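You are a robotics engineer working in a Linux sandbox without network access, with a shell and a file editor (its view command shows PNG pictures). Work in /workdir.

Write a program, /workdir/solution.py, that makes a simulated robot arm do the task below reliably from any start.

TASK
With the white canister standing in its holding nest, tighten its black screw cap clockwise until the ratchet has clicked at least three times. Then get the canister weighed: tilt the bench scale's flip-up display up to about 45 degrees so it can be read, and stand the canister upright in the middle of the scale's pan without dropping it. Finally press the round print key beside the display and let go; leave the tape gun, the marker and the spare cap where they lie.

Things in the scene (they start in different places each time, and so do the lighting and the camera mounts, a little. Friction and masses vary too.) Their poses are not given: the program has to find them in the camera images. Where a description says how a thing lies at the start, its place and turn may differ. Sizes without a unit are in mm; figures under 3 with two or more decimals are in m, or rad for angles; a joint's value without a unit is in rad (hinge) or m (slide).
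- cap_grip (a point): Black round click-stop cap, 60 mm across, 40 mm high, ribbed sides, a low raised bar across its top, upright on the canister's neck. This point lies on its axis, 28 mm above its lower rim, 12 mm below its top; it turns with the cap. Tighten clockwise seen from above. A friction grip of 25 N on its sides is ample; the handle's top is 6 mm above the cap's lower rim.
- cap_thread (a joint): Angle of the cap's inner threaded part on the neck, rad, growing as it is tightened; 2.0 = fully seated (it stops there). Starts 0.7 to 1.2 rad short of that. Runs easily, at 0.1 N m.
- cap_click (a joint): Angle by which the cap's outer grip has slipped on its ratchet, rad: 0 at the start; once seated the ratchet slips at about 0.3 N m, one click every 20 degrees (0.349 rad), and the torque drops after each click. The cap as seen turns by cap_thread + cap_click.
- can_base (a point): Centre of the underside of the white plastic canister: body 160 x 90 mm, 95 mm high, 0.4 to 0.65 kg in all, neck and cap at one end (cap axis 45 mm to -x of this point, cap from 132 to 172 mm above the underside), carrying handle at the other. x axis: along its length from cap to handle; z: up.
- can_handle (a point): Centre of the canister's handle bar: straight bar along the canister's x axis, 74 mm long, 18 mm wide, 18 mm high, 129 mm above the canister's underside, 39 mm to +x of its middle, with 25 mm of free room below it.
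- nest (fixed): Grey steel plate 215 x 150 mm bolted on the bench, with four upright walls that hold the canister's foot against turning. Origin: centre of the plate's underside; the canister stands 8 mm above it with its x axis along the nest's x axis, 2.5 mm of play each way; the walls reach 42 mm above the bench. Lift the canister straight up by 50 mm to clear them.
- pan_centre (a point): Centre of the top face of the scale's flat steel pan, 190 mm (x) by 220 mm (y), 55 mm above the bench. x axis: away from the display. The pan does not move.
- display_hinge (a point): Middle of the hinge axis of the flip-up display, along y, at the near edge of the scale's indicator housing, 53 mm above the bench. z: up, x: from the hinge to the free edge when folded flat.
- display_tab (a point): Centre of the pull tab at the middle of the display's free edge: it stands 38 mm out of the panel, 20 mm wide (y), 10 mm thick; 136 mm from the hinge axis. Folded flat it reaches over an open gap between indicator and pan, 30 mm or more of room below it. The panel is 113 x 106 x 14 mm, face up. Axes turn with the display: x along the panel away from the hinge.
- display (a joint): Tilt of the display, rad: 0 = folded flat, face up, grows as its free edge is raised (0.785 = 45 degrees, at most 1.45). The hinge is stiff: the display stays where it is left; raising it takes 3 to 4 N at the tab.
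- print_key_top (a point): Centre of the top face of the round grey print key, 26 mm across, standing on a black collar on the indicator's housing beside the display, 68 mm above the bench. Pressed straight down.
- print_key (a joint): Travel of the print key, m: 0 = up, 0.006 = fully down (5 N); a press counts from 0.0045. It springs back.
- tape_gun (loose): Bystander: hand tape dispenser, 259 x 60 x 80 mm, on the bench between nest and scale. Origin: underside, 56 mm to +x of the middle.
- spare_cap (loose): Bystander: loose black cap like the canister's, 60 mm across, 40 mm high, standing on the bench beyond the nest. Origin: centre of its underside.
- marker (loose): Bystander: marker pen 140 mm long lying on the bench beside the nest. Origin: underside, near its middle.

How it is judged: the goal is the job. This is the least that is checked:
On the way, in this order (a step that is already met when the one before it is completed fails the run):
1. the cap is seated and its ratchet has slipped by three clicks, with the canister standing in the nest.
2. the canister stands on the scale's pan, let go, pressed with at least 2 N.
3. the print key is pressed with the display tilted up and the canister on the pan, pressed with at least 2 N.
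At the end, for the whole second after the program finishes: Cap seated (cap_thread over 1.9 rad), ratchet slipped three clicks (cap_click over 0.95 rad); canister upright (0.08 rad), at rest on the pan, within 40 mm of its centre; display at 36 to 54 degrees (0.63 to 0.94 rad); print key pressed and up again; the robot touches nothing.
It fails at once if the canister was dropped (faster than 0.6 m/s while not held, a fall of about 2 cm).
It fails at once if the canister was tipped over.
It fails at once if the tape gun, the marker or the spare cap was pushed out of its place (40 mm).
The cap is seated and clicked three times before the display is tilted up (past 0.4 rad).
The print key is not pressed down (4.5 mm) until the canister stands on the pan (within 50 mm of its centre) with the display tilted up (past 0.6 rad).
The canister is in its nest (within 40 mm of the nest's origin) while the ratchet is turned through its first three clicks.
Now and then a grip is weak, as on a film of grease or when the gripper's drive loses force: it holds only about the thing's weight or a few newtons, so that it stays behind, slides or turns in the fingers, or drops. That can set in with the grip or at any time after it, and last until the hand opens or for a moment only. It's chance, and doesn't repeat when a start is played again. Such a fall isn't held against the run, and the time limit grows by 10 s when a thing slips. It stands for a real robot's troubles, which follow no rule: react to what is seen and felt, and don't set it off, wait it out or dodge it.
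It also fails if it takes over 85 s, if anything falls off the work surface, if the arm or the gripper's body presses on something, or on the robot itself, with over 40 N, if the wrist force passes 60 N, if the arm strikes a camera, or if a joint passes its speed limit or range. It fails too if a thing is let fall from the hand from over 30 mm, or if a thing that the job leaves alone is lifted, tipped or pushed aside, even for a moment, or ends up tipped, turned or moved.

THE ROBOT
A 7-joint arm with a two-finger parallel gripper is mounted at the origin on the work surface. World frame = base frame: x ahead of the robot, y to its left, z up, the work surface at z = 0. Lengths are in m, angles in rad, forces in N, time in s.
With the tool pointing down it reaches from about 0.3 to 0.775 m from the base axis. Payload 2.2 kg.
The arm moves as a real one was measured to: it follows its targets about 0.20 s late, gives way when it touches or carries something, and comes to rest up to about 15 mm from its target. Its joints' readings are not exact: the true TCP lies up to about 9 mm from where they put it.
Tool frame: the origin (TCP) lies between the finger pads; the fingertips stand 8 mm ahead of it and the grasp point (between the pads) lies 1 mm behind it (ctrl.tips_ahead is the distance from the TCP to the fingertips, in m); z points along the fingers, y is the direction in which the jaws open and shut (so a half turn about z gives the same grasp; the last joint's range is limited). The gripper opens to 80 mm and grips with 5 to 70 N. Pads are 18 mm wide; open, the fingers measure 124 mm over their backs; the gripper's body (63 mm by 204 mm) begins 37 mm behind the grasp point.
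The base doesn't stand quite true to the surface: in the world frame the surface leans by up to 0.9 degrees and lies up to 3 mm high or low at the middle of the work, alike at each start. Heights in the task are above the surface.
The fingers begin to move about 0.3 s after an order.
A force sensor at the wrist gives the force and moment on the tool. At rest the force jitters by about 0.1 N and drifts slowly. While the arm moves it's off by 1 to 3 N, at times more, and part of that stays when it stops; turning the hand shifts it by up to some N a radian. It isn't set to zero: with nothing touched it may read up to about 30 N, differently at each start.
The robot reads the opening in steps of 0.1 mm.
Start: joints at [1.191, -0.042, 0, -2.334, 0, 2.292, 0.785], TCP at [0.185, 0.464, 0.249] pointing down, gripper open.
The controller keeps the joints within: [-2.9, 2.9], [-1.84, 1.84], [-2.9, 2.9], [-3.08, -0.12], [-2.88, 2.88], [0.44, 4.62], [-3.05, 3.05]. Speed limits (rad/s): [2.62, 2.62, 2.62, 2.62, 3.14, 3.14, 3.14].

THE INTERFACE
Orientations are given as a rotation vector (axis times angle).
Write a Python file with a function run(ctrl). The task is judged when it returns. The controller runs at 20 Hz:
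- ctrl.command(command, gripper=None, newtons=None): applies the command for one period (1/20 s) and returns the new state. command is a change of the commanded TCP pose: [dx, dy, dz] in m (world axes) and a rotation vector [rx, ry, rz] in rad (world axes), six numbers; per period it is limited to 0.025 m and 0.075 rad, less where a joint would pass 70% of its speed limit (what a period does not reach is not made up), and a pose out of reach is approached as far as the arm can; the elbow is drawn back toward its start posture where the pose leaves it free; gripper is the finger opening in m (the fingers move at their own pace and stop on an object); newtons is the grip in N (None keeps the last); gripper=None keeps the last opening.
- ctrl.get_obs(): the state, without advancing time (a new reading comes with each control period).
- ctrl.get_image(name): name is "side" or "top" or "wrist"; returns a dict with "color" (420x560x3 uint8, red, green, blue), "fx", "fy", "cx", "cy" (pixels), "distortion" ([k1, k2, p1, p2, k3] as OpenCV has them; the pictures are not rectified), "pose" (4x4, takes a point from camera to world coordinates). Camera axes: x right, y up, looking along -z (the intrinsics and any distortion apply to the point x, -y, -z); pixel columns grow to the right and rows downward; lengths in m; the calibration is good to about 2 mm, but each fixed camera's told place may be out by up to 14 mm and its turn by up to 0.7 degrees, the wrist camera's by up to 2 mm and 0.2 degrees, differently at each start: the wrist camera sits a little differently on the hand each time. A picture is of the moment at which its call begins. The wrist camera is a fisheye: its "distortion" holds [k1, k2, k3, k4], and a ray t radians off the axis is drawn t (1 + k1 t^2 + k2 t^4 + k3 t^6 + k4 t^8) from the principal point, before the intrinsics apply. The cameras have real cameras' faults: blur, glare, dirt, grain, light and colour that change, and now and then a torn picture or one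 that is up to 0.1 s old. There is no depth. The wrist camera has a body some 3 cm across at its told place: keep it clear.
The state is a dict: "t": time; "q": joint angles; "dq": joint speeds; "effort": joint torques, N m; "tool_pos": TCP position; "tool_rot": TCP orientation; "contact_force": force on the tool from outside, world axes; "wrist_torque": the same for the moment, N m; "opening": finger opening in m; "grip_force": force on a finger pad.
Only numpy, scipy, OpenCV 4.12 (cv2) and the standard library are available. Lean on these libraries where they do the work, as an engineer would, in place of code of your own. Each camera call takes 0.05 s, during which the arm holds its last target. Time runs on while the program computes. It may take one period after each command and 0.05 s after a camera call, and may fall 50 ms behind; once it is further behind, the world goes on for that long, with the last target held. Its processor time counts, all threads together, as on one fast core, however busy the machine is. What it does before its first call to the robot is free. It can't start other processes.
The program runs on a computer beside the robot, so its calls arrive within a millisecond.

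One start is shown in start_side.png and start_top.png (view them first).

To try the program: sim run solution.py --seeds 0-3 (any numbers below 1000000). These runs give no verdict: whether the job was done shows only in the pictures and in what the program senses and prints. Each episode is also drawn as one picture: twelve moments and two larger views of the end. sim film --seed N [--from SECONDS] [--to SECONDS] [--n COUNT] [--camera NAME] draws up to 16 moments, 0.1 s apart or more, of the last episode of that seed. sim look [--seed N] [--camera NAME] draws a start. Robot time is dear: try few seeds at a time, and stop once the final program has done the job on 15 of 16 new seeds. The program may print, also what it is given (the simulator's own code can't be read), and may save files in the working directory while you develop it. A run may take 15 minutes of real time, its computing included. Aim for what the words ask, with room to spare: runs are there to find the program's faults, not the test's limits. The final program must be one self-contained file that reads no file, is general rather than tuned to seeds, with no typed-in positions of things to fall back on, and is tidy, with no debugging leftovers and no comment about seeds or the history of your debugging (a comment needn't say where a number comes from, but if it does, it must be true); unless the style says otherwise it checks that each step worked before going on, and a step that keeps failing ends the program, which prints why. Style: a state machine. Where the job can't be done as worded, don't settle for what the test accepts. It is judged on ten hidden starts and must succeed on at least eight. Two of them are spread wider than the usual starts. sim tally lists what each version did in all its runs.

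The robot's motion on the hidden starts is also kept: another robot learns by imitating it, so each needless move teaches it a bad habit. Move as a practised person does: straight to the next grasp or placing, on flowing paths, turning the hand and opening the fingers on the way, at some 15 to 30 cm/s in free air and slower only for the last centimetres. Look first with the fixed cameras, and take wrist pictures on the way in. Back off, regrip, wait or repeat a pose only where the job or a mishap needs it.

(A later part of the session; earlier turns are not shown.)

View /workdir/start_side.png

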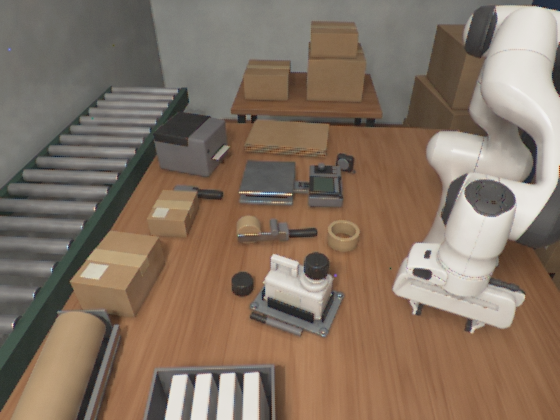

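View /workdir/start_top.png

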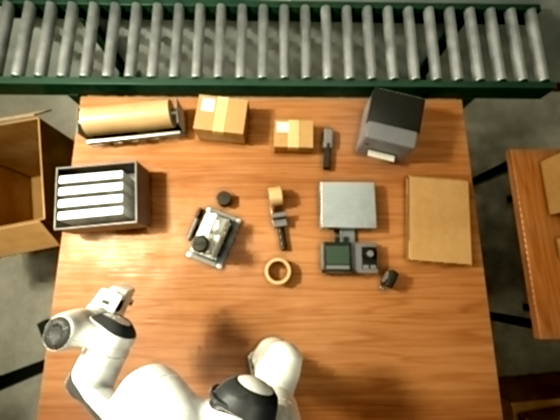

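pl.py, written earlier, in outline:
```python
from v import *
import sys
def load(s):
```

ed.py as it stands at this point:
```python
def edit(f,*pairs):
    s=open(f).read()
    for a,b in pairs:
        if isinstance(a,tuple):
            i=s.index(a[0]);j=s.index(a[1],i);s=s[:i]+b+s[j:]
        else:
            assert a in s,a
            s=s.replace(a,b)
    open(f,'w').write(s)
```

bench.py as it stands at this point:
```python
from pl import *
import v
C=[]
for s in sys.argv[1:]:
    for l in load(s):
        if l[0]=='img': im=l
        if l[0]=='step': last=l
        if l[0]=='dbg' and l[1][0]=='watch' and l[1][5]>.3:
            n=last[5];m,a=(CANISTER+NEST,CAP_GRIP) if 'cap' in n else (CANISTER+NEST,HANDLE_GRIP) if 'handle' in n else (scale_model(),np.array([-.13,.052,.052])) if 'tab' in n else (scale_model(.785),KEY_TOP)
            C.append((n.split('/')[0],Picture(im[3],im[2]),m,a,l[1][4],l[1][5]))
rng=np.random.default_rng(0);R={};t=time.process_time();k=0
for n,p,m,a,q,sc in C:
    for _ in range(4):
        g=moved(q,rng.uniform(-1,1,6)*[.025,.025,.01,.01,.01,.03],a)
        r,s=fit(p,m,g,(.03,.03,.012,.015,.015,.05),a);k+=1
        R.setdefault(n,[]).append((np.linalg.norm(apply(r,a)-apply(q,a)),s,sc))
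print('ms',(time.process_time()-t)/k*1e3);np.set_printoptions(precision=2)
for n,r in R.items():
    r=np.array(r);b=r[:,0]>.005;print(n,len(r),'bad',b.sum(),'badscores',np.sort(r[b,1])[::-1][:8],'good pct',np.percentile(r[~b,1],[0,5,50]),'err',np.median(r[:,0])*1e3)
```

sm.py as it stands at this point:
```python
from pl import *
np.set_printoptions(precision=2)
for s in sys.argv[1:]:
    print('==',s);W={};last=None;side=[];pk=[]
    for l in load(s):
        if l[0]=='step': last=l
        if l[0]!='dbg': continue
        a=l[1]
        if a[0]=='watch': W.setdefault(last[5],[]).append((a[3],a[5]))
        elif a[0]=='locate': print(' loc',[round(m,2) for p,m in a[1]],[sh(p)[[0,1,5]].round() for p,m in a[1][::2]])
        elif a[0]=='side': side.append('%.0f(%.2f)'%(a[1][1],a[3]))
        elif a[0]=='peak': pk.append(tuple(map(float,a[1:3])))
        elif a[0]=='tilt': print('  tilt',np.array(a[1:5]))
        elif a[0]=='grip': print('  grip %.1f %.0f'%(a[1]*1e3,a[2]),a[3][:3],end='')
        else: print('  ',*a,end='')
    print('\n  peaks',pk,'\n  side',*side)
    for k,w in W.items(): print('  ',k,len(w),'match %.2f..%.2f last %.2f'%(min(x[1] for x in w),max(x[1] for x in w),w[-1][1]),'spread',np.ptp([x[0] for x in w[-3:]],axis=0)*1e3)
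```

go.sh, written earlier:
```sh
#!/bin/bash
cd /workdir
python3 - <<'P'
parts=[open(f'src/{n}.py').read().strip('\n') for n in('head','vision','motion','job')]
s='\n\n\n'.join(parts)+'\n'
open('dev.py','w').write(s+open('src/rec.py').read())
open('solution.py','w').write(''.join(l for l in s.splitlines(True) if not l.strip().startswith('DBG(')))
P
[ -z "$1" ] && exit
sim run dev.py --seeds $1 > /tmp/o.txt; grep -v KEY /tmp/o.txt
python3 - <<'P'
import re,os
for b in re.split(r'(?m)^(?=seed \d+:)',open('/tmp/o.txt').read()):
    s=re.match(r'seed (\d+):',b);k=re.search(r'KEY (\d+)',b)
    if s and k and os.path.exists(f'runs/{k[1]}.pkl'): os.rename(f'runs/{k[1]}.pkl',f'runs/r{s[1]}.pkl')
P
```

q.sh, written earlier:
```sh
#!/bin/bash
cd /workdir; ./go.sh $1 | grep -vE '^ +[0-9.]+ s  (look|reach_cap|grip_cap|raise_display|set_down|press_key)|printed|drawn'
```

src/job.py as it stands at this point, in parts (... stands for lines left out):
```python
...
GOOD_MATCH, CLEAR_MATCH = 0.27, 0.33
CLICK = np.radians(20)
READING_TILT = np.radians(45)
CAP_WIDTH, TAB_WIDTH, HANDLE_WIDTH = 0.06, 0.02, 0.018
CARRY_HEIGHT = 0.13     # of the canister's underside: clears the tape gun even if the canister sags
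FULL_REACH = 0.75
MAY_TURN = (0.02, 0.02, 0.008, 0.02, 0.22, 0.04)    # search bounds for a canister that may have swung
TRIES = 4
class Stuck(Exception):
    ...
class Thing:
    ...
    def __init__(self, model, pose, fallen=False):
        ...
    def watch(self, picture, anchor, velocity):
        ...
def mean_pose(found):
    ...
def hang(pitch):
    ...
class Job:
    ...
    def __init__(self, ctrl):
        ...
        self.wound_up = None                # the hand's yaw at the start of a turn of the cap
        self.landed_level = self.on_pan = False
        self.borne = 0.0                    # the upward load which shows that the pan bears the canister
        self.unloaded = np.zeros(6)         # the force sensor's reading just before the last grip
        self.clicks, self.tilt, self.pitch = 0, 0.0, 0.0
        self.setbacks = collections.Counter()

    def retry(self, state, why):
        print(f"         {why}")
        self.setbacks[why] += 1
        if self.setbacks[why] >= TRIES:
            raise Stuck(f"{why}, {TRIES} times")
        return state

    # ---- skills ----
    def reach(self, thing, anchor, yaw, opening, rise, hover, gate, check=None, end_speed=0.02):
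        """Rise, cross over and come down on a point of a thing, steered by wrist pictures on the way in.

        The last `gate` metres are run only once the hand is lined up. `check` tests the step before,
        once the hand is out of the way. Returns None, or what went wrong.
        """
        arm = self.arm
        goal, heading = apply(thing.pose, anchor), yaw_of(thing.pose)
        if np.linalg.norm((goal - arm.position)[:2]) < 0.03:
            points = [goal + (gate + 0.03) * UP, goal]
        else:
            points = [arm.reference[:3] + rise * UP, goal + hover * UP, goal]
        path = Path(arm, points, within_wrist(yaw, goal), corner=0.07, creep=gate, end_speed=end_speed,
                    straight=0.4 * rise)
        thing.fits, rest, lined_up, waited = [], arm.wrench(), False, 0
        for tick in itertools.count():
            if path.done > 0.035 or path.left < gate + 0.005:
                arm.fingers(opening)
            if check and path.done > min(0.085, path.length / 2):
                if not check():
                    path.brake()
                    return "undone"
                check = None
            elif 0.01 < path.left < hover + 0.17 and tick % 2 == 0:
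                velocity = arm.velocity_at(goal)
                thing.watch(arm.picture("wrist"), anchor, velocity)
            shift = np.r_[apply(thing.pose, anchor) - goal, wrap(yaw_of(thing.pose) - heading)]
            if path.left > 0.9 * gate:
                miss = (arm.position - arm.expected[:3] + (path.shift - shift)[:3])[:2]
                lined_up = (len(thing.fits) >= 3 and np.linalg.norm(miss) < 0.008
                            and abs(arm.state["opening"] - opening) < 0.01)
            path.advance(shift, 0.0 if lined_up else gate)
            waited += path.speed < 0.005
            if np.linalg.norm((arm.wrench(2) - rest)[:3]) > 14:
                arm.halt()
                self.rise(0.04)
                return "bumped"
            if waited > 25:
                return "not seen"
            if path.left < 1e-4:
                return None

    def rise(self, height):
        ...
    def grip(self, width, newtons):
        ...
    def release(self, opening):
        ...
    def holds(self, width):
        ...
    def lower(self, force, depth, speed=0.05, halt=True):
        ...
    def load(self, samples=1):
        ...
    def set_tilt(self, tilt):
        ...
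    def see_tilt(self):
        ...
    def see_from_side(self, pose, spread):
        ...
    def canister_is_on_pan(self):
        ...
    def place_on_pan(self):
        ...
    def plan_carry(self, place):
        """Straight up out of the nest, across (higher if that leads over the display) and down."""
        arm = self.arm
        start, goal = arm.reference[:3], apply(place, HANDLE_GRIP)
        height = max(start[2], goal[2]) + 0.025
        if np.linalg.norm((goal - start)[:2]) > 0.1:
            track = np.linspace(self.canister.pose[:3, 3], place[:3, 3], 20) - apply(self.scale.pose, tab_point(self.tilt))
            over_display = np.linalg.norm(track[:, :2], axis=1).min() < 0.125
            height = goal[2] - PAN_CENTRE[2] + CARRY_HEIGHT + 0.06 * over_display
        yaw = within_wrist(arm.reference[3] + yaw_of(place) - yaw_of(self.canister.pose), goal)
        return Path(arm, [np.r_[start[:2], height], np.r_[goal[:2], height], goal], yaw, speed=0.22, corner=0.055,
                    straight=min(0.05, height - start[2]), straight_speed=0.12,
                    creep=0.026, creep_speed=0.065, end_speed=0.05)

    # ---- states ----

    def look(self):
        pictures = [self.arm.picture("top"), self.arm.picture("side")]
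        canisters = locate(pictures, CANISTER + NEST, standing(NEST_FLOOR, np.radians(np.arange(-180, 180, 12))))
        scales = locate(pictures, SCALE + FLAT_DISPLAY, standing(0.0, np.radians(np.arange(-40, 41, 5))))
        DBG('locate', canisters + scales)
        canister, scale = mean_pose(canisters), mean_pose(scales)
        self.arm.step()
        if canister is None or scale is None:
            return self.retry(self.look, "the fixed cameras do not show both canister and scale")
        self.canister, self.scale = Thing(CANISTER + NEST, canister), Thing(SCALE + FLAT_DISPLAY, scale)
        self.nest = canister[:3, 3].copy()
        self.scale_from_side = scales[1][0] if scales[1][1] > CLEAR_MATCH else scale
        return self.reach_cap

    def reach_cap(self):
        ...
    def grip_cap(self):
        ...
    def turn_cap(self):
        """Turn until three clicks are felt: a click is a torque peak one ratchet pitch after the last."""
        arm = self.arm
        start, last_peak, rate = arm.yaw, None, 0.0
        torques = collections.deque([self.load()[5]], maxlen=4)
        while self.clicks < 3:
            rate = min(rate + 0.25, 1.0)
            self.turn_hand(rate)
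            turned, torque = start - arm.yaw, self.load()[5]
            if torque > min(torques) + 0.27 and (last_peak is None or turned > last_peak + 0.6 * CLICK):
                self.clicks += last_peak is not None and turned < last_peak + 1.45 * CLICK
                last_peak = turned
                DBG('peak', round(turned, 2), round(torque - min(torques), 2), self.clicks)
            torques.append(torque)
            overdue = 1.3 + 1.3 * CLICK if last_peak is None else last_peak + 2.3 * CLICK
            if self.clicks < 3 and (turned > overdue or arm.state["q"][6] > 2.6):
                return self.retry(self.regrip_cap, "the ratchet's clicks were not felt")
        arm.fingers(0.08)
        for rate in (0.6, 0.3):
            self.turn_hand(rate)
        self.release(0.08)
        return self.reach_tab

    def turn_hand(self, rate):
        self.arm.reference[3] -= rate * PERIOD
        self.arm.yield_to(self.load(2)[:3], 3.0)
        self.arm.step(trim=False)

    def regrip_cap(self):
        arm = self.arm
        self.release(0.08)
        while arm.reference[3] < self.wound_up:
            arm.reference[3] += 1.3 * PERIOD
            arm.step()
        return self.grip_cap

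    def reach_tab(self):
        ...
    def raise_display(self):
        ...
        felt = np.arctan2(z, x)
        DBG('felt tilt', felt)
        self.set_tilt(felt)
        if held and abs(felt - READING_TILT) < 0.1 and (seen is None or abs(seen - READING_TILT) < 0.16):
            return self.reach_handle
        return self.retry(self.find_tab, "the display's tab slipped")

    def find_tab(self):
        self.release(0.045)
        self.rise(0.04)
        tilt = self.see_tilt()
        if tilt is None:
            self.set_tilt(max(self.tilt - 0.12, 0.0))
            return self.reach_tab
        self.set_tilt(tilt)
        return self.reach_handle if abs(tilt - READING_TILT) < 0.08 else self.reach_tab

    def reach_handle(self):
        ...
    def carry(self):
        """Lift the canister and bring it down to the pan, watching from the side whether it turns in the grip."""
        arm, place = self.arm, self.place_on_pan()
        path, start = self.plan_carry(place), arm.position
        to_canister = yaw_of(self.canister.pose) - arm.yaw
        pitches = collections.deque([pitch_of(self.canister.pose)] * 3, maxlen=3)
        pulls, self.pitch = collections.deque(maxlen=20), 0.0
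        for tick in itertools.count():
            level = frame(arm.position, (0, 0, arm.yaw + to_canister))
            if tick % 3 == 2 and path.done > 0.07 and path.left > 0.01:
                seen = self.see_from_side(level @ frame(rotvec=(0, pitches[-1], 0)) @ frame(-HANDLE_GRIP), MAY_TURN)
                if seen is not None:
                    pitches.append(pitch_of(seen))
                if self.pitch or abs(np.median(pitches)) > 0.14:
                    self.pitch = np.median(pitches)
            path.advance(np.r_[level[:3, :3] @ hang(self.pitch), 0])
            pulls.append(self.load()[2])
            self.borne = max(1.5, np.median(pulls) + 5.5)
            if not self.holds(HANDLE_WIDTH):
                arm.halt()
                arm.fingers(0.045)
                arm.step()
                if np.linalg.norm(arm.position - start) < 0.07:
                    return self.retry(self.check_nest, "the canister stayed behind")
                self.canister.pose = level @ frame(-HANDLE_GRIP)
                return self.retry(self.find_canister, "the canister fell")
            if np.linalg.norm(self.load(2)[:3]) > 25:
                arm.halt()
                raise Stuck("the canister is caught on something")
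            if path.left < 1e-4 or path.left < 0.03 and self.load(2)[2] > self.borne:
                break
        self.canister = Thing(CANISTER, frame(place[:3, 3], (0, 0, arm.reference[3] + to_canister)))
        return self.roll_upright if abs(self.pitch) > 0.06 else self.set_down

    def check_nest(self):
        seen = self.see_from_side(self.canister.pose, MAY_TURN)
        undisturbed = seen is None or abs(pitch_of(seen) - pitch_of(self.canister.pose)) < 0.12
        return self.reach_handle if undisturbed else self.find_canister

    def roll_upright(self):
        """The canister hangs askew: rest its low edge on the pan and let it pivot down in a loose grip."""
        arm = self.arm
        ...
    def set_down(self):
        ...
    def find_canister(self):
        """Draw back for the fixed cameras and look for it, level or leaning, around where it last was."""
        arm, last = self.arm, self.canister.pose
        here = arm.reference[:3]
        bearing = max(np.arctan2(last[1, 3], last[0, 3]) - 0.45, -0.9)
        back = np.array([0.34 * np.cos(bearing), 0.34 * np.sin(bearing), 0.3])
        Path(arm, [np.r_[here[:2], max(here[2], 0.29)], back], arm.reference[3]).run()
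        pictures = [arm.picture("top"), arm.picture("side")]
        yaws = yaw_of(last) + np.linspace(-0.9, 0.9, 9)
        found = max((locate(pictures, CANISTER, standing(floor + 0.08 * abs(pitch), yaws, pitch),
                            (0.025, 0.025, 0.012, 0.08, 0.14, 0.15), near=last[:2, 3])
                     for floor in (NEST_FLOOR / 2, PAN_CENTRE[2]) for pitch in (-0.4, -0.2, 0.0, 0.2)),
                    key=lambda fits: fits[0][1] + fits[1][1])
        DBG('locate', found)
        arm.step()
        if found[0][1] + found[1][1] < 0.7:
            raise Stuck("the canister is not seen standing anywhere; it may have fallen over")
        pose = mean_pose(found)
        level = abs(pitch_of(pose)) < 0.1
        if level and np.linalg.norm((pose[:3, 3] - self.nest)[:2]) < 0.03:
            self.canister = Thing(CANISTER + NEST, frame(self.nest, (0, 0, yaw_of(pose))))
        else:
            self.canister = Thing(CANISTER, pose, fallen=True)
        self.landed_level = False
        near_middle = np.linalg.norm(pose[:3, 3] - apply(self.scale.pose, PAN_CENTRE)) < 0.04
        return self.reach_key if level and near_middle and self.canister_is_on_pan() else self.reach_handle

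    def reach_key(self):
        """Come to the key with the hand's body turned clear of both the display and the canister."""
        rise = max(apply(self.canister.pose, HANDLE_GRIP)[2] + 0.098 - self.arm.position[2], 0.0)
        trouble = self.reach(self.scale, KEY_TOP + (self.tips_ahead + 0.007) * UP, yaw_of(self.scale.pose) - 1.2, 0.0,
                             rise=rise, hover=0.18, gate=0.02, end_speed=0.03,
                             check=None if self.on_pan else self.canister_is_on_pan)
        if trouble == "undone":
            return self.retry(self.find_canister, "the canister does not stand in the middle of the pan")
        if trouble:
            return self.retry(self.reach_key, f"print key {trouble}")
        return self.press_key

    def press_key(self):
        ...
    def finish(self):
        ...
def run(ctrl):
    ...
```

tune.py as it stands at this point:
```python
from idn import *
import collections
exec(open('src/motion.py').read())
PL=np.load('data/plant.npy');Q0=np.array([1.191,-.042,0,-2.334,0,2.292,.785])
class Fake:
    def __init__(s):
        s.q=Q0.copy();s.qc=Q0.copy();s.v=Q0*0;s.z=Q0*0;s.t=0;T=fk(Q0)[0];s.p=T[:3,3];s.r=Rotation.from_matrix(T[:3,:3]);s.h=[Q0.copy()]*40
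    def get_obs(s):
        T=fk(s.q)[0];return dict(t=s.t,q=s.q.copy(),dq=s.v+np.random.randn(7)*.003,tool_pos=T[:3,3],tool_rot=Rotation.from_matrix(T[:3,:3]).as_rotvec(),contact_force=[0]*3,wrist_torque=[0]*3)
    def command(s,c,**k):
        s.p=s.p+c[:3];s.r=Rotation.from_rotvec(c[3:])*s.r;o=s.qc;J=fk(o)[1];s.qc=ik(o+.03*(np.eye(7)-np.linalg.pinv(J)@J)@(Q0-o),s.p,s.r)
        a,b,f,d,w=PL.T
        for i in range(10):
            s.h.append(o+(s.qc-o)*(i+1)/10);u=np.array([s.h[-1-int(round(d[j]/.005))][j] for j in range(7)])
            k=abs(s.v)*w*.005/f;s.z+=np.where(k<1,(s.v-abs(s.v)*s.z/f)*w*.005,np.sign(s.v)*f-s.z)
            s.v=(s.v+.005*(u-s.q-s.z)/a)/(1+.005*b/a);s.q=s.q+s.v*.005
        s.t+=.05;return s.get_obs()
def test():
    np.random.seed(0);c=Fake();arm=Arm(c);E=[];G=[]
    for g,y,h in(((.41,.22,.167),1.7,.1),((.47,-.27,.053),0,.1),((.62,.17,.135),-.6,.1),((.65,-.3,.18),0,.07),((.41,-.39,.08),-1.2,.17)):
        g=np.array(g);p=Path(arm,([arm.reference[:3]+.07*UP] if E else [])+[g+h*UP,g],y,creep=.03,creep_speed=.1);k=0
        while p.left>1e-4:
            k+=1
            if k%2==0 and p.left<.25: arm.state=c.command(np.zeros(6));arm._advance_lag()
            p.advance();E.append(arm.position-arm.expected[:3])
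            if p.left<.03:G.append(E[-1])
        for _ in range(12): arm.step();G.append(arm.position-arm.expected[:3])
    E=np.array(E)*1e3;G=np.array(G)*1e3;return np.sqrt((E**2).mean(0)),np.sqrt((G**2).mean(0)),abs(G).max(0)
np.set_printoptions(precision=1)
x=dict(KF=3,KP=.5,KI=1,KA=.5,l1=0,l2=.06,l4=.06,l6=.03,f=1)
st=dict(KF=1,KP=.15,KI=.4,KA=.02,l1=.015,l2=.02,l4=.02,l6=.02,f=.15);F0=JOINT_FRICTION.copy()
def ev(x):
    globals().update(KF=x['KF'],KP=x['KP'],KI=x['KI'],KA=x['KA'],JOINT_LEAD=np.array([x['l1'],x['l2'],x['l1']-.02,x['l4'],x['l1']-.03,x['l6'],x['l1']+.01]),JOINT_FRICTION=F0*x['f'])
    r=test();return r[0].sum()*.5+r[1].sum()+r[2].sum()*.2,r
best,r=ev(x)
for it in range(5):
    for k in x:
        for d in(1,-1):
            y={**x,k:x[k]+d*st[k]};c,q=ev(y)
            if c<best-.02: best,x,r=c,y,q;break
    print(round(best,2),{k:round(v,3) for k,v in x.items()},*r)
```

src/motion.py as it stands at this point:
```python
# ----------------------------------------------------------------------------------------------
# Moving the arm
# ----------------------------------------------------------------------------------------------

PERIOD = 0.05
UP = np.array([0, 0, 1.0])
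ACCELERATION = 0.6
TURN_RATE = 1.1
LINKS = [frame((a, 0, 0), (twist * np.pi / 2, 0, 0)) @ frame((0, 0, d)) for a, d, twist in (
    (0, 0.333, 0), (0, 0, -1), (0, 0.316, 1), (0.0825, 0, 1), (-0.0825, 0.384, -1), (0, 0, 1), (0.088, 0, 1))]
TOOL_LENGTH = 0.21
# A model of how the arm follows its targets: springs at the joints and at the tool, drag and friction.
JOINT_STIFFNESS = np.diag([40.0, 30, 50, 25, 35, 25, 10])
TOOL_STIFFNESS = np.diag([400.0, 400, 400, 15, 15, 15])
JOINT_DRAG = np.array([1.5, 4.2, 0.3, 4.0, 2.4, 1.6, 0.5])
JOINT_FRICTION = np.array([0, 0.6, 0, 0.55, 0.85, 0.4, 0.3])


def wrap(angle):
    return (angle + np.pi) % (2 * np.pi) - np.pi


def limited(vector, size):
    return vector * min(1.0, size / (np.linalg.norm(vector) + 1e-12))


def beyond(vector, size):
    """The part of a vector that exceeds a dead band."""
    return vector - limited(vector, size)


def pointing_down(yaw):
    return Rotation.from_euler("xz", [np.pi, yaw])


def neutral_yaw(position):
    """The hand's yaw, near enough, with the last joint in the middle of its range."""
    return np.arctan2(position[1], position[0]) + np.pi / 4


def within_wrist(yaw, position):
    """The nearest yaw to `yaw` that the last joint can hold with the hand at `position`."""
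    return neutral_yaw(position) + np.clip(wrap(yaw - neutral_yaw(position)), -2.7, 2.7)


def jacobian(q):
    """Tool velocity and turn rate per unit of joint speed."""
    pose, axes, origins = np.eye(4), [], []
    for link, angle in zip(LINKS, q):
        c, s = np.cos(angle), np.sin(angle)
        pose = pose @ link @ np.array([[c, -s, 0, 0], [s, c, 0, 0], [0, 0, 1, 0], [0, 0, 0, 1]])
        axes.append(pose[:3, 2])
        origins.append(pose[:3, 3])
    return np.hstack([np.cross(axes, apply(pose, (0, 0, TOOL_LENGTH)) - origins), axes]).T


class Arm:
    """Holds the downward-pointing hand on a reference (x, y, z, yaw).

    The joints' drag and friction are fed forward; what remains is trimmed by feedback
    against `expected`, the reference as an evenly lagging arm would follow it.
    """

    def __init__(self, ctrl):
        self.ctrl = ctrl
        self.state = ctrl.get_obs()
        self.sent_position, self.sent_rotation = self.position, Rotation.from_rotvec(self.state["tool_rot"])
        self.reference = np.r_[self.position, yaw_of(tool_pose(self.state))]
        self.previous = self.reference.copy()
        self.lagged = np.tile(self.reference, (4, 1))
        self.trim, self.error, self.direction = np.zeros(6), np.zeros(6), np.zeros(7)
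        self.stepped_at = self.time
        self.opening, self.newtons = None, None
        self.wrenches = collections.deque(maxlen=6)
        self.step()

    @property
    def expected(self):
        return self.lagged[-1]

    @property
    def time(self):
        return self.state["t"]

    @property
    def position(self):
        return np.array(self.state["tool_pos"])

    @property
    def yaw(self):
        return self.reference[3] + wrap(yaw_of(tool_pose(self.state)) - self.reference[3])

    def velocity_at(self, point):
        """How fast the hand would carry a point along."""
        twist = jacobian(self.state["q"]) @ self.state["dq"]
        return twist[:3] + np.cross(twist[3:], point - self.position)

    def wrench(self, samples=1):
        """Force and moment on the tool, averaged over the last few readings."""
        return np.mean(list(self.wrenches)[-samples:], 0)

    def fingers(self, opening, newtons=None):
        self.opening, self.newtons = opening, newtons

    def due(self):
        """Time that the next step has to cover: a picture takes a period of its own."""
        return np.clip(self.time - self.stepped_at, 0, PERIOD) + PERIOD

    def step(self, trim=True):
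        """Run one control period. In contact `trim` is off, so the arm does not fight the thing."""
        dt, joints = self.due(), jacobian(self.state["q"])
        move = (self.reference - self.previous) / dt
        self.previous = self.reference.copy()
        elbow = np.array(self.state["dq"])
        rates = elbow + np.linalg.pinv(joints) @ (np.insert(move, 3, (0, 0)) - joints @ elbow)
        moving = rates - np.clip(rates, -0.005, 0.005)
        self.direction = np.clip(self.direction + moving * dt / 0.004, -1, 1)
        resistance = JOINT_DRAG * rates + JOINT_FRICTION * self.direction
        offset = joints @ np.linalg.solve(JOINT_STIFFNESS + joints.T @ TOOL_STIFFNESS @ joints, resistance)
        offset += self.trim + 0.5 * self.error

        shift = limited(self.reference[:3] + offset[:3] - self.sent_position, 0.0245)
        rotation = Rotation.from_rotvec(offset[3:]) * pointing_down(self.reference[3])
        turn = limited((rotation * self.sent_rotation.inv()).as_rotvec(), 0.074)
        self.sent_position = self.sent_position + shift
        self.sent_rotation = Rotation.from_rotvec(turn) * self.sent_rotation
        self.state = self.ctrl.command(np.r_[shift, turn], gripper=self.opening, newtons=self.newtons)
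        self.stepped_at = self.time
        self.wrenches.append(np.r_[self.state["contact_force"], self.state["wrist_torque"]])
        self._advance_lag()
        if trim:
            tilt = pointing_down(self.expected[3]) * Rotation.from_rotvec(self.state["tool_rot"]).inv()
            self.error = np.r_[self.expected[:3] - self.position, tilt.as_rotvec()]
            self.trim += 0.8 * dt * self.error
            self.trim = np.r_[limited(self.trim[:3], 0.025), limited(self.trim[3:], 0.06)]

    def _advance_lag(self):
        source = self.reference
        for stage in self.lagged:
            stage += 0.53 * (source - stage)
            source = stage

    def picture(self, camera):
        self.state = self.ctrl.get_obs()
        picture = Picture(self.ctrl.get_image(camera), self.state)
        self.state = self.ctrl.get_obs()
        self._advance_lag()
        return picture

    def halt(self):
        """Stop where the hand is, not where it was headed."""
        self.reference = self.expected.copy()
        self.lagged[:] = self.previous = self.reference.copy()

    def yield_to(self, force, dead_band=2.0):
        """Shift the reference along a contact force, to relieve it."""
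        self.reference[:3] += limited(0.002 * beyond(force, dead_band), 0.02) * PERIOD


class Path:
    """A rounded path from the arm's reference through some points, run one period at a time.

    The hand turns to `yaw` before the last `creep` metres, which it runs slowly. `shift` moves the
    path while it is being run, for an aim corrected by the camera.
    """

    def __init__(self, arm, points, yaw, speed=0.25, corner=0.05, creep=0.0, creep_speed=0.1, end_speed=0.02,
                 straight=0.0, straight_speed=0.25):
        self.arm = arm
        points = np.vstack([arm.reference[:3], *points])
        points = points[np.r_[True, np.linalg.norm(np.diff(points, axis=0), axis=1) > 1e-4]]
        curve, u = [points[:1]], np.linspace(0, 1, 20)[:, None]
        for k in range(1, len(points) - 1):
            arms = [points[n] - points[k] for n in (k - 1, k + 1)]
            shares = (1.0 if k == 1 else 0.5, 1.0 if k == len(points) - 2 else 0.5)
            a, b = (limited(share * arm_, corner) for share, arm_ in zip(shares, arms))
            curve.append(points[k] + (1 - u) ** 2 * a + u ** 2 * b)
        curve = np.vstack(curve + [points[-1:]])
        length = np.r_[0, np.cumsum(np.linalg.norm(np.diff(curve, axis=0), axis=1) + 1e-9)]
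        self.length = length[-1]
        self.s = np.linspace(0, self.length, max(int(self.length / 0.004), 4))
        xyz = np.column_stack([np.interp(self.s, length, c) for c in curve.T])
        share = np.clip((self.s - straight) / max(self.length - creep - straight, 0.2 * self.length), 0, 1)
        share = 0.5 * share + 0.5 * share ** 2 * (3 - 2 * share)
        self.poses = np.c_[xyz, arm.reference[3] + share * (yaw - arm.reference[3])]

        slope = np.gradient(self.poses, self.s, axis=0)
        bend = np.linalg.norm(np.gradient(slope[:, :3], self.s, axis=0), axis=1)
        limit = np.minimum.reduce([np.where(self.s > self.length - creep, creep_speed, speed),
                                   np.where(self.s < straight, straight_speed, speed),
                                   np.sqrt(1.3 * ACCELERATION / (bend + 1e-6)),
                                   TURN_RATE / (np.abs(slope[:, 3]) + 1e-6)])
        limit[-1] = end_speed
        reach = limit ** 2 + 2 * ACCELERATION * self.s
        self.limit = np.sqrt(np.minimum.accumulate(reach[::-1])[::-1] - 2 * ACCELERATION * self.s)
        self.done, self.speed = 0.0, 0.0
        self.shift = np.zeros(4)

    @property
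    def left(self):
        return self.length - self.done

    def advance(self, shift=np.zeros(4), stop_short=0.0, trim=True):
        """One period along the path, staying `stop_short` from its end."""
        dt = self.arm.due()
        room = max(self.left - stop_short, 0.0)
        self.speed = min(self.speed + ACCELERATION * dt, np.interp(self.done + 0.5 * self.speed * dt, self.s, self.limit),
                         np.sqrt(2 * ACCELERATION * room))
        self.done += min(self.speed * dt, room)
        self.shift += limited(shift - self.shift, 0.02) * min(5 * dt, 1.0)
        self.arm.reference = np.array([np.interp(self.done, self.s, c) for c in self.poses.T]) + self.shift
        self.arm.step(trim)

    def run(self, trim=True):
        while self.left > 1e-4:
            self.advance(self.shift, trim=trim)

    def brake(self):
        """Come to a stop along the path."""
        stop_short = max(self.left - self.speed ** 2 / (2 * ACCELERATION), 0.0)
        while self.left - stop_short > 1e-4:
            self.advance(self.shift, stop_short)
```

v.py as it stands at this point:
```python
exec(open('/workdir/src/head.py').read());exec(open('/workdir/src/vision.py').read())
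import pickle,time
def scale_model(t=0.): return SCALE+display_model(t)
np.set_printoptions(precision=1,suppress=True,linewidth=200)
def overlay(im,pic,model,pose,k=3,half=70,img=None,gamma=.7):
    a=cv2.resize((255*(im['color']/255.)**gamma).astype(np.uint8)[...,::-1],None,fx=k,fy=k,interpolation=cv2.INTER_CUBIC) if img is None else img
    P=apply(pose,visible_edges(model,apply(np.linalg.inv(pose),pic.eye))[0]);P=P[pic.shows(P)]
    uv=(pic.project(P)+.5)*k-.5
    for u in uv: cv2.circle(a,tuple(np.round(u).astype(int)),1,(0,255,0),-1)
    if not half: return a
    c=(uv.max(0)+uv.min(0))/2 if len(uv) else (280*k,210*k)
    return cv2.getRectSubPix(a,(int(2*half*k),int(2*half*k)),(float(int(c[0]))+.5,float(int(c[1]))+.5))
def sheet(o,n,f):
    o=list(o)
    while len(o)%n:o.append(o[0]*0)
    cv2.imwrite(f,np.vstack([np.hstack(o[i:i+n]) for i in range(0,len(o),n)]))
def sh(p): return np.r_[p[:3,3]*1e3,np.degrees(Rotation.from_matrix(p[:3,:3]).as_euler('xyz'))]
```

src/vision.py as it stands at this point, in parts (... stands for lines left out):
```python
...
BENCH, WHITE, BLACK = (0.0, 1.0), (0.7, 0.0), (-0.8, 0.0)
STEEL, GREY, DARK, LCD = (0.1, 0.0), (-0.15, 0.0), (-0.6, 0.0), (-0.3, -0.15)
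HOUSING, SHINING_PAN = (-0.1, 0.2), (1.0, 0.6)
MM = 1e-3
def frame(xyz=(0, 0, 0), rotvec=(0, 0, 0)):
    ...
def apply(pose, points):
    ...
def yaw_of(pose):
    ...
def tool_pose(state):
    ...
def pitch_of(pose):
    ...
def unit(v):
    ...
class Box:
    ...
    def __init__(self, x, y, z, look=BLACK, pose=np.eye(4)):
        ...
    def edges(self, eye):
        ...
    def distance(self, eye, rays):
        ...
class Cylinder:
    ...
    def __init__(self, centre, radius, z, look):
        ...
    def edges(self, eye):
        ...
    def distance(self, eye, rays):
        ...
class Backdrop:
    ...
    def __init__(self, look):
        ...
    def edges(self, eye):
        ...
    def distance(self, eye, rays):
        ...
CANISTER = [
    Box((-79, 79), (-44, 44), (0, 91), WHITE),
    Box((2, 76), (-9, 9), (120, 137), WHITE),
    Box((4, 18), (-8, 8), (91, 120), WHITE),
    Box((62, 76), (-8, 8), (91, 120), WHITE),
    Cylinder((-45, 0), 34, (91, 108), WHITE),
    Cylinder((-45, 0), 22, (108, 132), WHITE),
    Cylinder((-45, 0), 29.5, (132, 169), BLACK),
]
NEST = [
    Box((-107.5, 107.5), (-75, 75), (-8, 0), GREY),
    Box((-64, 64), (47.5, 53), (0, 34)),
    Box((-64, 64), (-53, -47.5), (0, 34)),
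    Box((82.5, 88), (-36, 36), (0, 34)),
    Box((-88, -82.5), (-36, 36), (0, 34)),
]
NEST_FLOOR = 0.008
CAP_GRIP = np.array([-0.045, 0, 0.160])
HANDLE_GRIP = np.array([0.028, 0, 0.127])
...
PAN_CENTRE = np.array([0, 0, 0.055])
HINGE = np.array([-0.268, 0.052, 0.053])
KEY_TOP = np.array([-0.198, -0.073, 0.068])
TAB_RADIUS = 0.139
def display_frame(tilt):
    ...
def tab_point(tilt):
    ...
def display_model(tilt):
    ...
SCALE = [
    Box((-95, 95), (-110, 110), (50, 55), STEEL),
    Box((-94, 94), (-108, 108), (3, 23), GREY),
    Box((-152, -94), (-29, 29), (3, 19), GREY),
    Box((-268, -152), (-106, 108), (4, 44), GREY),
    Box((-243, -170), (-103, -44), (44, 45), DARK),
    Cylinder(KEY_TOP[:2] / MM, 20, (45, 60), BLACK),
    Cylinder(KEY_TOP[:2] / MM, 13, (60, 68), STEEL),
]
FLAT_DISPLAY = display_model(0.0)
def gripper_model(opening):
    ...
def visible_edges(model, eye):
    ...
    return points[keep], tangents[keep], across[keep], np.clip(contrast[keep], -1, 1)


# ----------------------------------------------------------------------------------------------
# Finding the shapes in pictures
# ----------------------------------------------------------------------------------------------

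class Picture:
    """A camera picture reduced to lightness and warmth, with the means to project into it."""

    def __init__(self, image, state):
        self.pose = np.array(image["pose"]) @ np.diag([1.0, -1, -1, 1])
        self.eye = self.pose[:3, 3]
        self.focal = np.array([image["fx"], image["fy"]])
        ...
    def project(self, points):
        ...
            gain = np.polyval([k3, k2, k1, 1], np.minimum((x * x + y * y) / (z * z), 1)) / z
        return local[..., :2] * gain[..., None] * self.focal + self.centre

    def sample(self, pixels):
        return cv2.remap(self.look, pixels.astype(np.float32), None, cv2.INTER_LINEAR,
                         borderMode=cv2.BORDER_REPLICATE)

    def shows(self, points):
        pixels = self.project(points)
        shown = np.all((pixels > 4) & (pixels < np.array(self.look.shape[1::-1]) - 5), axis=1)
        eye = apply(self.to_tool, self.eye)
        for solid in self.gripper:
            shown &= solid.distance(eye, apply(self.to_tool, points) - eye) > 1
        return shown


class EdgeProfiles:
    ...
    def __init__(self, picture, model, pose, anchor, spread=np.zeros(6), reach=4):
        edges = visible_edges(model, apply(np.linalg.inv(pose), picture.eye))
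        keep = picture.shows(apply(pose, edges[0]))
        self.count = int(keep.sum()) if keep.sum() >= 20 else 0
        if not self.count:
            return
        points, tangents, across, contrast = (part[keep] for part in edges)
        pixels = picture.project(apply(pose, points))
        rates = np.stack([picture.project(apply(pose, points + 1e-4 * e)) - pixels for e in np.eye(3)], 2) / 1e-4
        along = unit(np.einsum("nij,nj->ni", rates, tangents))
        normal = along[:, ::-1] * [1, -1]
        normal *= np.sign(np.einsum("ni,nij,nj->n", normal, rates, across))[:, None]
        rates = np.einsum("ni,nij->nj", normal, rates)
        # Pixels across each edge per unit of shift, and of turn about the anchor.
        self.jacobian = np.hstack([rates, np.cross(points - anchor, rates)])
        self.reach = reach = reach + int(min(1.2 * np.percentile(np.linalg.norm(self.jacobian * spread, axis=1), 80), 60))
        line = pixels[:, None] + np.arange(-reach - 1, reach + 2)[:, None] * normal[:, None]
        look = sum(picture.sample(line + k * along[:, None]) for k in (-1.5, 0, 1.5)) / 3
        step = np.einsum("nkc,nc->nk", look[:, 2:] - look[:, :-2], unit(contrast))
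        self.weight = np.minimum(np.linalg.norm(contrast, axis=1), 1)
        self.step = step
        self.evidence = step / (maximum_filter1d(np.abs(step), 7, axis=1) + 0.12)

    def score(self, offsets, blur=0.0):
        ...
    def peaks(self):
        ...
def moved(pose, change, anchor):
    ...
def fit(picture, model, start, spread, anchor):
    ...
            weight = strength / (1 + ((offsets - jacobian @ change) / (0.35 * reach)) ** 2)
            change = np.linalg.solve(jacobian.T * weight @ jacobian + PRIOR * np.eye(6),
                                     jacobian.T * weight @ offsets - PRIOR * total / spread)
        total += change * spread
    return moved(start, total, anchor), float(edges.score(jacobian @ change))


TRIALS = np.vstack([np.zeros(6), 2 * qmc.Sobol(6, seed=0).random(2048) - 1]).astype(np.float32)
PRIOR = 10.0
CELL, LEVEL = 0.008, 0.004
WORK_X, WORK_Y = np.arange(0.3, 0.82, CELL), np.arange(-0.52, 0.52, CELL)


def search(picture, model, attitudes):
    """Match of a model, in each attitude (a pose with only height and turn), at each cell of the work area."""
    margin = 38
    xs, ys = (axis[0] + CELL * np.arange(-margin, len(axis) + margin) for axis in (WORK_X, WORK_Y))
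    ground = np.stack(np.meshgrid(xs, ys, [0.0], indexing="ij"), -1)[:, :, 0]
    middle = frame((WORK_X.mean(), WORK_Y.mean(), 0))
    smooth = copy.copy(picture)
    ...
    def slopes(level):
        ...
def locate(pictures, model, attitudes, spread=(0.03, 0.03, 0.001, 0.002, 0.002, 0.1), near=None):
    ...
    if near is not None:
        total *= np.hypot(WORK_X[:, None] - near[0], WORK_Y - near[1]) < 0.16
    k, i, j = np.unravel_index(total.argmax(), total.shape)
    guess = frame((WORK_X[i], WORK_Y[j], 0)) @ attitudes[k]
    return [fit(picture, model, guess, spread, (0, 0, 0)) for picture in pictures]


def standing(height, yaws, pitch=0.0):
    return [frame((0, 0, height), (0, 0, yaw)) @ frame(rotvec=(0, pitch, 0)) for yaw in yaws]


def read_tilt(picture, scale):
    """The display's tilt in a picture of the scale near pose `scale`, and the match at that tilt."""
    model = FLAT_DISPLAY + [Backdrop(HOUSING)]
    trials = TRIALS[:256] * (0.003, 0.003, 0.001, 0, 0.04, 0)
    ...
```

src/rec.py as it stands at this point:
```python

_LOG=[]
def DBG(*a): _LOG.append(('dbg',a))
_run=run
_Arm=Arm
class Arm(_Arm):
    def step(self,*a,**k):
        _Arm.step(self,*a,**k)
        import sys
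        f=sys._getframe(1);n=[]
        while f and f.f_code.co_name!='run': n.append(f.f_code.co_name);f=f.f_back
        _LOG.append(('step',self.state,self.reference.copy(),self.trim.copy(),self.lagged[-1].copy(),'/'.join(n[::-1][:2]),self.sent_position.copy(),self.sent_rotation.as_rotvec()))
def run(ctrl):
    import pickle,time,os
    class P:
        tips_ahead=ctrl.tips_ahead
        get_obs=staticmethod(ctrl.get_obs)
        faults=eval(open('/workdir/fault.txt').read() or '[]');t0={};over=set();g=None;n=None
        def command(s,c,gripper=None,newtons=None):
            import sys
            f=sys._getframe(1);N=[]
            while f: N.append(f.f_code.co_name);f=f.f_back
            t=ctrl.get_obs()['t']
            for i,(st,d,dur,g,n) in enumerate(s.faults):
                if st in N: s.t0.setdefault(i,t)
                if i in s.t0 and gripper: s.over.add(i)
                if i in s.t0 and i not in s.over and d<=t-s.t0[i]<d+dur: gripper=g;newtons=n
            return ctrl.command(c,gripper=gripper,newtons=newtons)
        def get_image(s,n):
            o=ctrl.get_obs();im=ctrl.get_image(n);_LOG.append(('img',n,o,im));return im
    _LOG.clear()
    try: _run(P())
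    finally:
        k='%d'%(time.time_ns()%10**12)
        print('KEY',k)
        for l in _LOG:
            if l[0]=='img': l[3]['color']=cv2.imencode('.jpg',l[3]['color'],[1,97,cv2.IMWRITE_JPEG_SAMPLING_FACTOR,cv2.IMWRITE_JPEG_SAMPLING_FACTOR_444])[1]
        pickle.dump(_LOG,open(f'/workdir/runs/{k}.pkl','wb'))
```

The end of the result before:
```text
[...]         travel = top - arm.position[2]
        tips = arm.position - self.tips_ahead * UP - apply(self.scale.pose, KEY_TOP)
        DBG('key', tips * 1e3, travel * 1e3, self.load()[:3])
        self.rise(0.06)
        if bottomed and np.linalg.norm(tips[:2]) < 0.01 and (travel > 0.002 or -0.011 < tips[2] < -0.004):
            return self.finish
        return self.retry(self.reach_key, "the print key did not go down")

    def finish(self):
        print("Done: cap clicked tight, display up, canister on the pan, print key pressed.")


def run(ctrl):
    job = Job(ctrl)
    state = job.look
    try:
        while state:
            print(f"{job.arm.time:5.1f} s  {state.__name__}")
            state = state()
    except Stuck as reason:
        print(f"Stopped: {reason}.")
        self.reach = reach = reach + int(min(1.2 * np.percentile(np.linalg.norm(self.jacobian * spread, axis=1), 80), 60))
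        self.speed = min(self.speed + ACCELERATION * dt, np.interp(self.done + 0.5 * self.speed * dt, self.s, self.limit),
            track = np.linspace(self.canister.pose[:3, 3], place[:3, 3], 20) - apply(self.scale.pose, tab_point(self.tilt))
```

```bash
cd /workdir; cat > t11.py <<'E'
from pl import *
for s in [9]+list(range(11,21)):
    L=load(s);sc=[l for l in L if l[0]=='dbg' and l[1][0]=='locate'][0][1][1][3][0];out=[]
    for l in L:
        if l[0]=='step': last=l
        if l[0]=='dbg' and l[1][0]=='watch' and 'tab' in last[5]: w=l[1][4]
        if l[0]=='img' and l[1]=='side' and 'carry' in last[5]:
            T=tool_pose(l[2]);p=Picture(l[3],l[2]);g=frame(sc[:3,3]-w[:3,3])@frame(T[:3,3],(0,0,yaw_of(T)))@frame(rotvec=(0,-.4,0))@frame(-HANDLE_GRIP)
            q,m=max((fit(p,CANISTER+[Backdrop(b)],g,(0.02,0.02,0.008,0.02,0.22,0.04),HANDLE_GRIP) for b in(BENCH,SHINING_PAN)),key=lambda x:x[1])
            out.append('%.0f(%.2f)'%(np.degrees(pitch_of(q)),m))
    print(s,*out)
E
python3 t11.py
```

```text
9 -2(0.40) -18(0.28) -14(0.38) -38(0.37) -36(0.44) -32(0.41) -30(0.45) -32(0.43) -35(0.43) -28(0.45) -28(0.43) -29(0.39) -32(0.37)
11 -22(0.46) -5(0.44) -3(0.49) -4(0.52) -2(0.60) -2(0.55) -2(0.58) -2(0.50) -2(0.50) -5(0.37) -2(0.43) -4(0.33) -1(0.30) -4(0.41)
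12 -4(0.40) -3(0.49) -4(0.52) -1(0.47) -3(0.38) -14(0.33) -2(0.43) -18(0.30) -3(0.35) -22(0.20) -19(0.20) -2(0.31) -23(0.23)
13 -2(0.67) -2(0.67) -2(0.67) -2(0.63) -1(0.63) -2(0.64) -2(0.62) -1(0.61) -2(0.57) -2(0.47) -2(0.43) -3(0.45) -7(0.38)
14 -15(0.23) -0(0.55) -1(0.53) -1(0.52) -1(0.47) -2(0.54) -2(0.49) -2(0.50) -2(0.51) -5(0.44) -0(0.44) -2(0.35) -3(0.34)
15 -7(0.35) -1(0.38) -3(0.28) -4(0.32) -14(0.25) -2(0.42) -3(0.44) -3(0.41) -2(0.45) -6(0.37) -3(0.47) -4(0.49) -5(0.49) -3(0.49) -4(0.45)
16 -3(0.44) -3(0.52) -4(0.44) -2(0.53) -2(0.50) -1(0.40) -2(0.53) -3(0.50) -2(0.47) -2(0.45) -1(0.23) -1(0.38) -4(0.43) -4(0.39)
17 -2(0.58) -7(0.45) -2(0.62) -1(0.59) -0(0.56) 0(0.52) -10(0.24) -1(0.53) -2(0.61) -2(0.62) -2(0.58) -2(0.62) -2(0.63) -2(0.65) -2(0.63) -2(0.63)
18 -3(0.46) -3(0.46) -4(0.42) -12(0.32) -3(0.40) -3(0.43) -3(0.46) -1(0.51) -2(0.46) -3(0.44) -2(0.41) -1(0.37) -2(0.43) -2(0.44)
19 -5(0.40) -4(0.36) -10(0.36) -3(0.39) -2(0.47) -9(0.41) -2(0.50) -2(0.44) -1(0.44) -1(0.45) -2(0.53) -4(0.47) -3(0.52) -2(0.54) -2(0.50) -2(0.38) -10(0.37)
20 -3(0.46) -2(0.52) -3(0.55) -2(0.45) -3(0.57) -2(0.48) -2(0.57) -1(0.56) -1(0.50) -8(0.37) -3(0.52) -1(0.47) -1(0.54) -1(0.54) -1(0.58) -3(0.51) -3(0.47) -3(0.47) -6(0.42)
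```

```bash
cd /workdir; python3 - <<'E'
from ed import edit
edit('src/job.py',
("path.left < 0.03 and self.load(2)[2] > self.borne:\n                break\n","path.left < 0.07 and self.load(2)[2] > self.borne:\n                break\n"),
("        return self.roll_upright if abs(self.pitch) > 0.06 else self.set_down\n",'''        if path.left > 1e-4 and not self.pitch and arm.position[2] > apply(place, HANDLE_GRIP)[2] + 0.015:
            return self.landed_early
        return self.roll_upright if abs(self.pitch) > 0.06 else self.set_down

    def landed_early(self):
        """The pan was felt too soon: the canister has swung or slid in the grip on the way down."""
        arm = self.arm
        arm.halt()
        for _ in range(3):
            arm.step(trim=False)
        excess = arm.position[2] - apply(self.canister.pose, HANDLE_GRIP)[2]
        guess = frame(arm.position, (0, 0, yaw_of(self.canister.pose))) @ frame(rotvec=(0, -min(10 * excess, 0.5), 0))
        seen = self.see_from_side(guess @ frame(-HANDLE_GRIP), MAY_TURN)
        self.pitch = 0.0 if seen is None else pitch_of(seen)
        return self.roll_upright if abs(self.pitch) > 0.14 else self.set_down
'''),
('            raise Stuck("the canister is not seen standing anywhere; it may have fallen over")','            return self.retry(self.find_canister, "the canister is not seen standing; it may lie on its side")'),
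('''            track = np.linspace(self.canister.pose[:3, 3], place[:3, 3], 20) - apply(self.scale.pose, tab_point(self.tilt))
            over_display = np.linalg.norm(track[:, :2], axis=1).min() < 0.125
''','''            track = np.linspace(self.canister.pose[:2, 3], place[:2, 3], 20)
            tab = apply(self.scale.pose, tab_point(self.tilt))
            over_display = np.linalg.norm(track - tab[:2], axis=1).min() < 0.125
'''),
("self.arm.yield_to(self.load(2)[:3], 3.0)","self.arm.yield_to(self.load(2)[:3])"),
('return "undone"','return CHECK_FAILED'),('trouble == "undone"','trouble is CHECK_FAILED'),("TRIES = 4\n",'CHECK_FAILED = "check failed"\nTRIES = 4\n'),
('''        """Turn until three clicks are felt: a click is a torque peak one ratchet pitch after the last."""''','''        """Turn until three clicks are felt, and a little on.

        The torque peaks as the cap seats and at each tooth; a click counts if its peak comes one tooth
        after the last, which shows that the cap has not slipped in the fingers.
        """'''),
("    def regrip_cap(self):\n",'    def regrip_cap(self):\n        """Let go, wind the hand back and take hold again."""\n'),
("    def find_tab(self):\n",'    def find_tab(self):\n        """See where the display was left."""\n'),
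("    def check_nest(self):\n",'    def check_nest(self):\n        """Take the handle again, unless the canister has dropped back askew."""\n'),
("    def look(self):\n",'    def look(self):\n        """Find the canister in its nest, and the scale, with the two fixed cameras."""\n'),
("    def retry(self, state, why):\n",'    def retry(self, state, why):\n        """Go on with `state` after a setback, unless the same setback keeps coming."""\n'),
)
edit('src/motion.py',
("def yield_to(self, force, dead_band=2.0):","def yield_to(self, force):"),("beyond(force, dead_band)","beyond(force, 3.0)"),
("TURN_RATE = 1.1","TURN_RATE = 1.0"),
('''            arms = [points[n] - points[k] for n in (k - 1, k + 1)]
            shares = (1.0 if k == 1 else 0.5, 1.0 if k == len(points) - 2 else 0.5)
            a, b = (limited(share * arm_, corner) for share, arm_ in zip(shares, arms))
            curve.append(points[k] + (1 - u) ** 2 * a + u ** 2 * b)
''','''            back = limited((points[k - 1] - points[k]) * (1.0 if k == 1 else 0.5), corner)
            ahead = limited((points[k + 1] - points[k]) * (1.0 if k == len(points) - 2 else 0.5), corner)
            curve.append(points[k] + (1 - u) ** 2 * back + u ** 2 * ahead)
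'''),
('''    The hand turns to `yaw` before the last `creep` metres, which it runs slowly. `shift` moves the
    path while it is being run, for an aim corrected by the camera.
''','''    The hand turns to `yaw` between the first `straight` and the last `creep` metres, each of which has
    a speed of its own. `shift` moves the path while it is being run, for an aim corrected by a camera.
'''),
('''        self.speed = min(self.speed + ACCELERATION * dt, np.interp(self.done + 0.5 * self.speed * dt, self.s, self.limit),
                         np.sqrt(2 * ACCELERATION * room))
''','''        allowed = np.interp(self.done + 0.5 * self.speed * dt, self.s, self.limit)
        self.speed = min(self.speed + ACCELERATION * dt, allowed, np.sqrt(2 * ACCELERATION * room))
'''),
("        reach = limit ** 2 + 2 * ACCELERATION * self.s\n        self.limit = np.sqrt(np.minimum.accumulate(reach[::-1])","        energy = limit ** 2 + 2 * ACCELERATION * self.s     # brake in time for each later limit\n        self.limit = np.sqrt(np.minimum.accumulate(energy[::-1])"),
('''        elbow = np.array(self.state["dq"])
        rates = elbow + np.linalg.pinv(joints) @ (np.insert(move, 3, (0, 0)) - joints @ elbow)
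''','''        rates = np.array(self.state["dq"])
        rates += np.linalg.pinv(joints) @ (np.insert(move, 3, (0, 0)) - joints @ rates)
'''),
("In contact `trim` is off, so the arm does not fight the thing.","With `trim` off the feedback is frozen, so it does not fight a contact."),
("LINKS = [frame","# The arm's links as modified Denavit-Hartenberg parameters.\nLINKS = [frame"))
edit('src/vision.py',
("        self.reach = reach = reach + int(min(1.2 * np.percentile(np.linalg.norm(self.jacobian * spread, axis=1), 80), 60))\n","        travel = np.percentile(np.linalg.norm(self.jacobian * spread, axis=1), 80)\n        self.reach = reach = reach + int(min(1.2 * travel, 60))\n"),
("TRIALS = np.vstack([np.zeros(6), 2 * qmc.Sobol(6, seed=0).random(2048) - 1]).astype(np.float32)\nPRIOR = 10.0\nCELL, LEVEL = 0.008, 0.004\nWORK_X, WORK_Y = np.arange(0.3, 0.82, CELL), np.arange(-0.52, 0.52, CELL)\n\n\n",""),
("class Picture:","""TRIALS = np.vstack([np.zeros(6), 2 * qmc.Sobol(6, scramble=False).random(2048) - 1]).astype(np.float32)
PRIOR = 10.0                    # how firmly a fit keeps to its start where the picture says little
CELL, LEVEL = 0.008, 0.004      # the coarse search's steps across the bench and in height
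WORK_X, WORK_Y = np.arange(0.3, 0.82, CELL), np.arange(-0.52, 0.52, CELL)


class Picture:"""),
("def standing(height, yaws, pitch=0.0):\n",'def standing(height, yaws, pitch=0.0):\n    """Attitudes for a search."""\n'),
("    def shows(self, points):\n",'    def shows(self, points):\n        """Which points lie in the picture and are not hidden by the hand."""\n'))
s=open('src/head.py').read()
open('src/head.py','w').write('''"""Tighten the canister's cap, tilt up the scale's display, weigh the canister and press the print key.

The canister and the scale are found by fitting block models to the edges in the camera pictures: first
in the two fixed cameras, then in the wrist camera on the way in to each grasp. `Job` is the state machine.
"""

'''+s)
E
./go.sh; OPENBLAS_NUM_THREADS=1 python3 bench.py 12 18 19; echo "[('carry',2.65,0.4,0.0,5)]" > fault.txt; sed -i 's/if i in s.t0 and i not in s.over and d<=t-s.t0\[i\]<d+dur/if i in s.t0 and i not in s.over and d<=t-s.t0[i]<d+dur/' src/rec.py; ./q.sh 23; python3 sm.py 23 | head -9; : > fault.txt
```

```text
ms 24.649009135922327
reach_cap 100 bad 2 badscores [0.43 0.42] good pct [0.38 0.42 0.49] err 0.9238754125581721
reach_tab 96 bad 0 badscores [] good pct [0.32 0.33 0.54] err 0.7056970566871307
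reach_handle 100 bad 0 badscores [] good pct [0.36 0.41 0.45] err 1.0356488990787789
reach_key 116 bad 0 badscores [] good pct [0.3  0.31 0.47] err 0.7649280146361993
seed 23: ran (78.55 s, 12.6 s of it while the program computed)
  peaks (forces smoothed over 0.04 s; joint_speed as a share of its limit): {'wrist_N': 32.86, 'joint_speed': 0.56}
     14.8 s  carry
     18.2 s  landed_early
     18.4 s  roll_upright
             the canister turned -44 degrees in the grip
             the canister does not stand in the middle of the pan
     21.8 s  find_canister
             handle not seen
     30.2 s  find_canister
             handle not seen
     39.1 s  find_canister
             handle bumped
     46.5 s  find_canister
             handle bumped
     53.4 s  find_canister
             handle bumped
     60.5 s  find_canister
             handle not seen
     69.3 s  find_canister
             the canister is not seen standing; it may lie on its side
     73.6 s  find_canister
             the canister is not seen standing; it may lie on its side
     74.8 s  find_canister
             the canister is not seen standing; it may lie on its side
     75.9 s  find_canister
             the canister is not seen standing; it may lie on its side
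    Stopped: the canister is not seen standing; it may lie on its side, 4 times.
1 run
== 23
 loc [0.6, 0.55, 0.46, 0.59] [array([471., 256., -20.]), array([ 640., -233.,   -6.])]
  grip 58.9 30 [-1.65 -0.16  3.91]  grip 20.0 20 [0.46 2.84 1.1 ]  tilt [0.84 0.41 1.   0.  ]
   felt tilt 0.8022276171474185  grip 17.6 70 [ 0.93 -0.03  1.75]   landed [101.18   4.87   6.66]   onpan [97.01 12.43 54.35] loc [0.26, 0.5] [array([ 734., -243.,   -7.])]
 loc [0.26, 0.49] [array([ 734., -243.,   -7.])]
 loc [0.26, 0.48] [array([ 734., -243.,   -7.])]
 loc [0.25, 0.5] [array([ 734., -242.,   -8.])]
 loc [0.25, 0.49] [array([ 735., -243.,   -8.])]
 loc [0.43, 0.47] [array([ 784., -249.,  -11.])]
```

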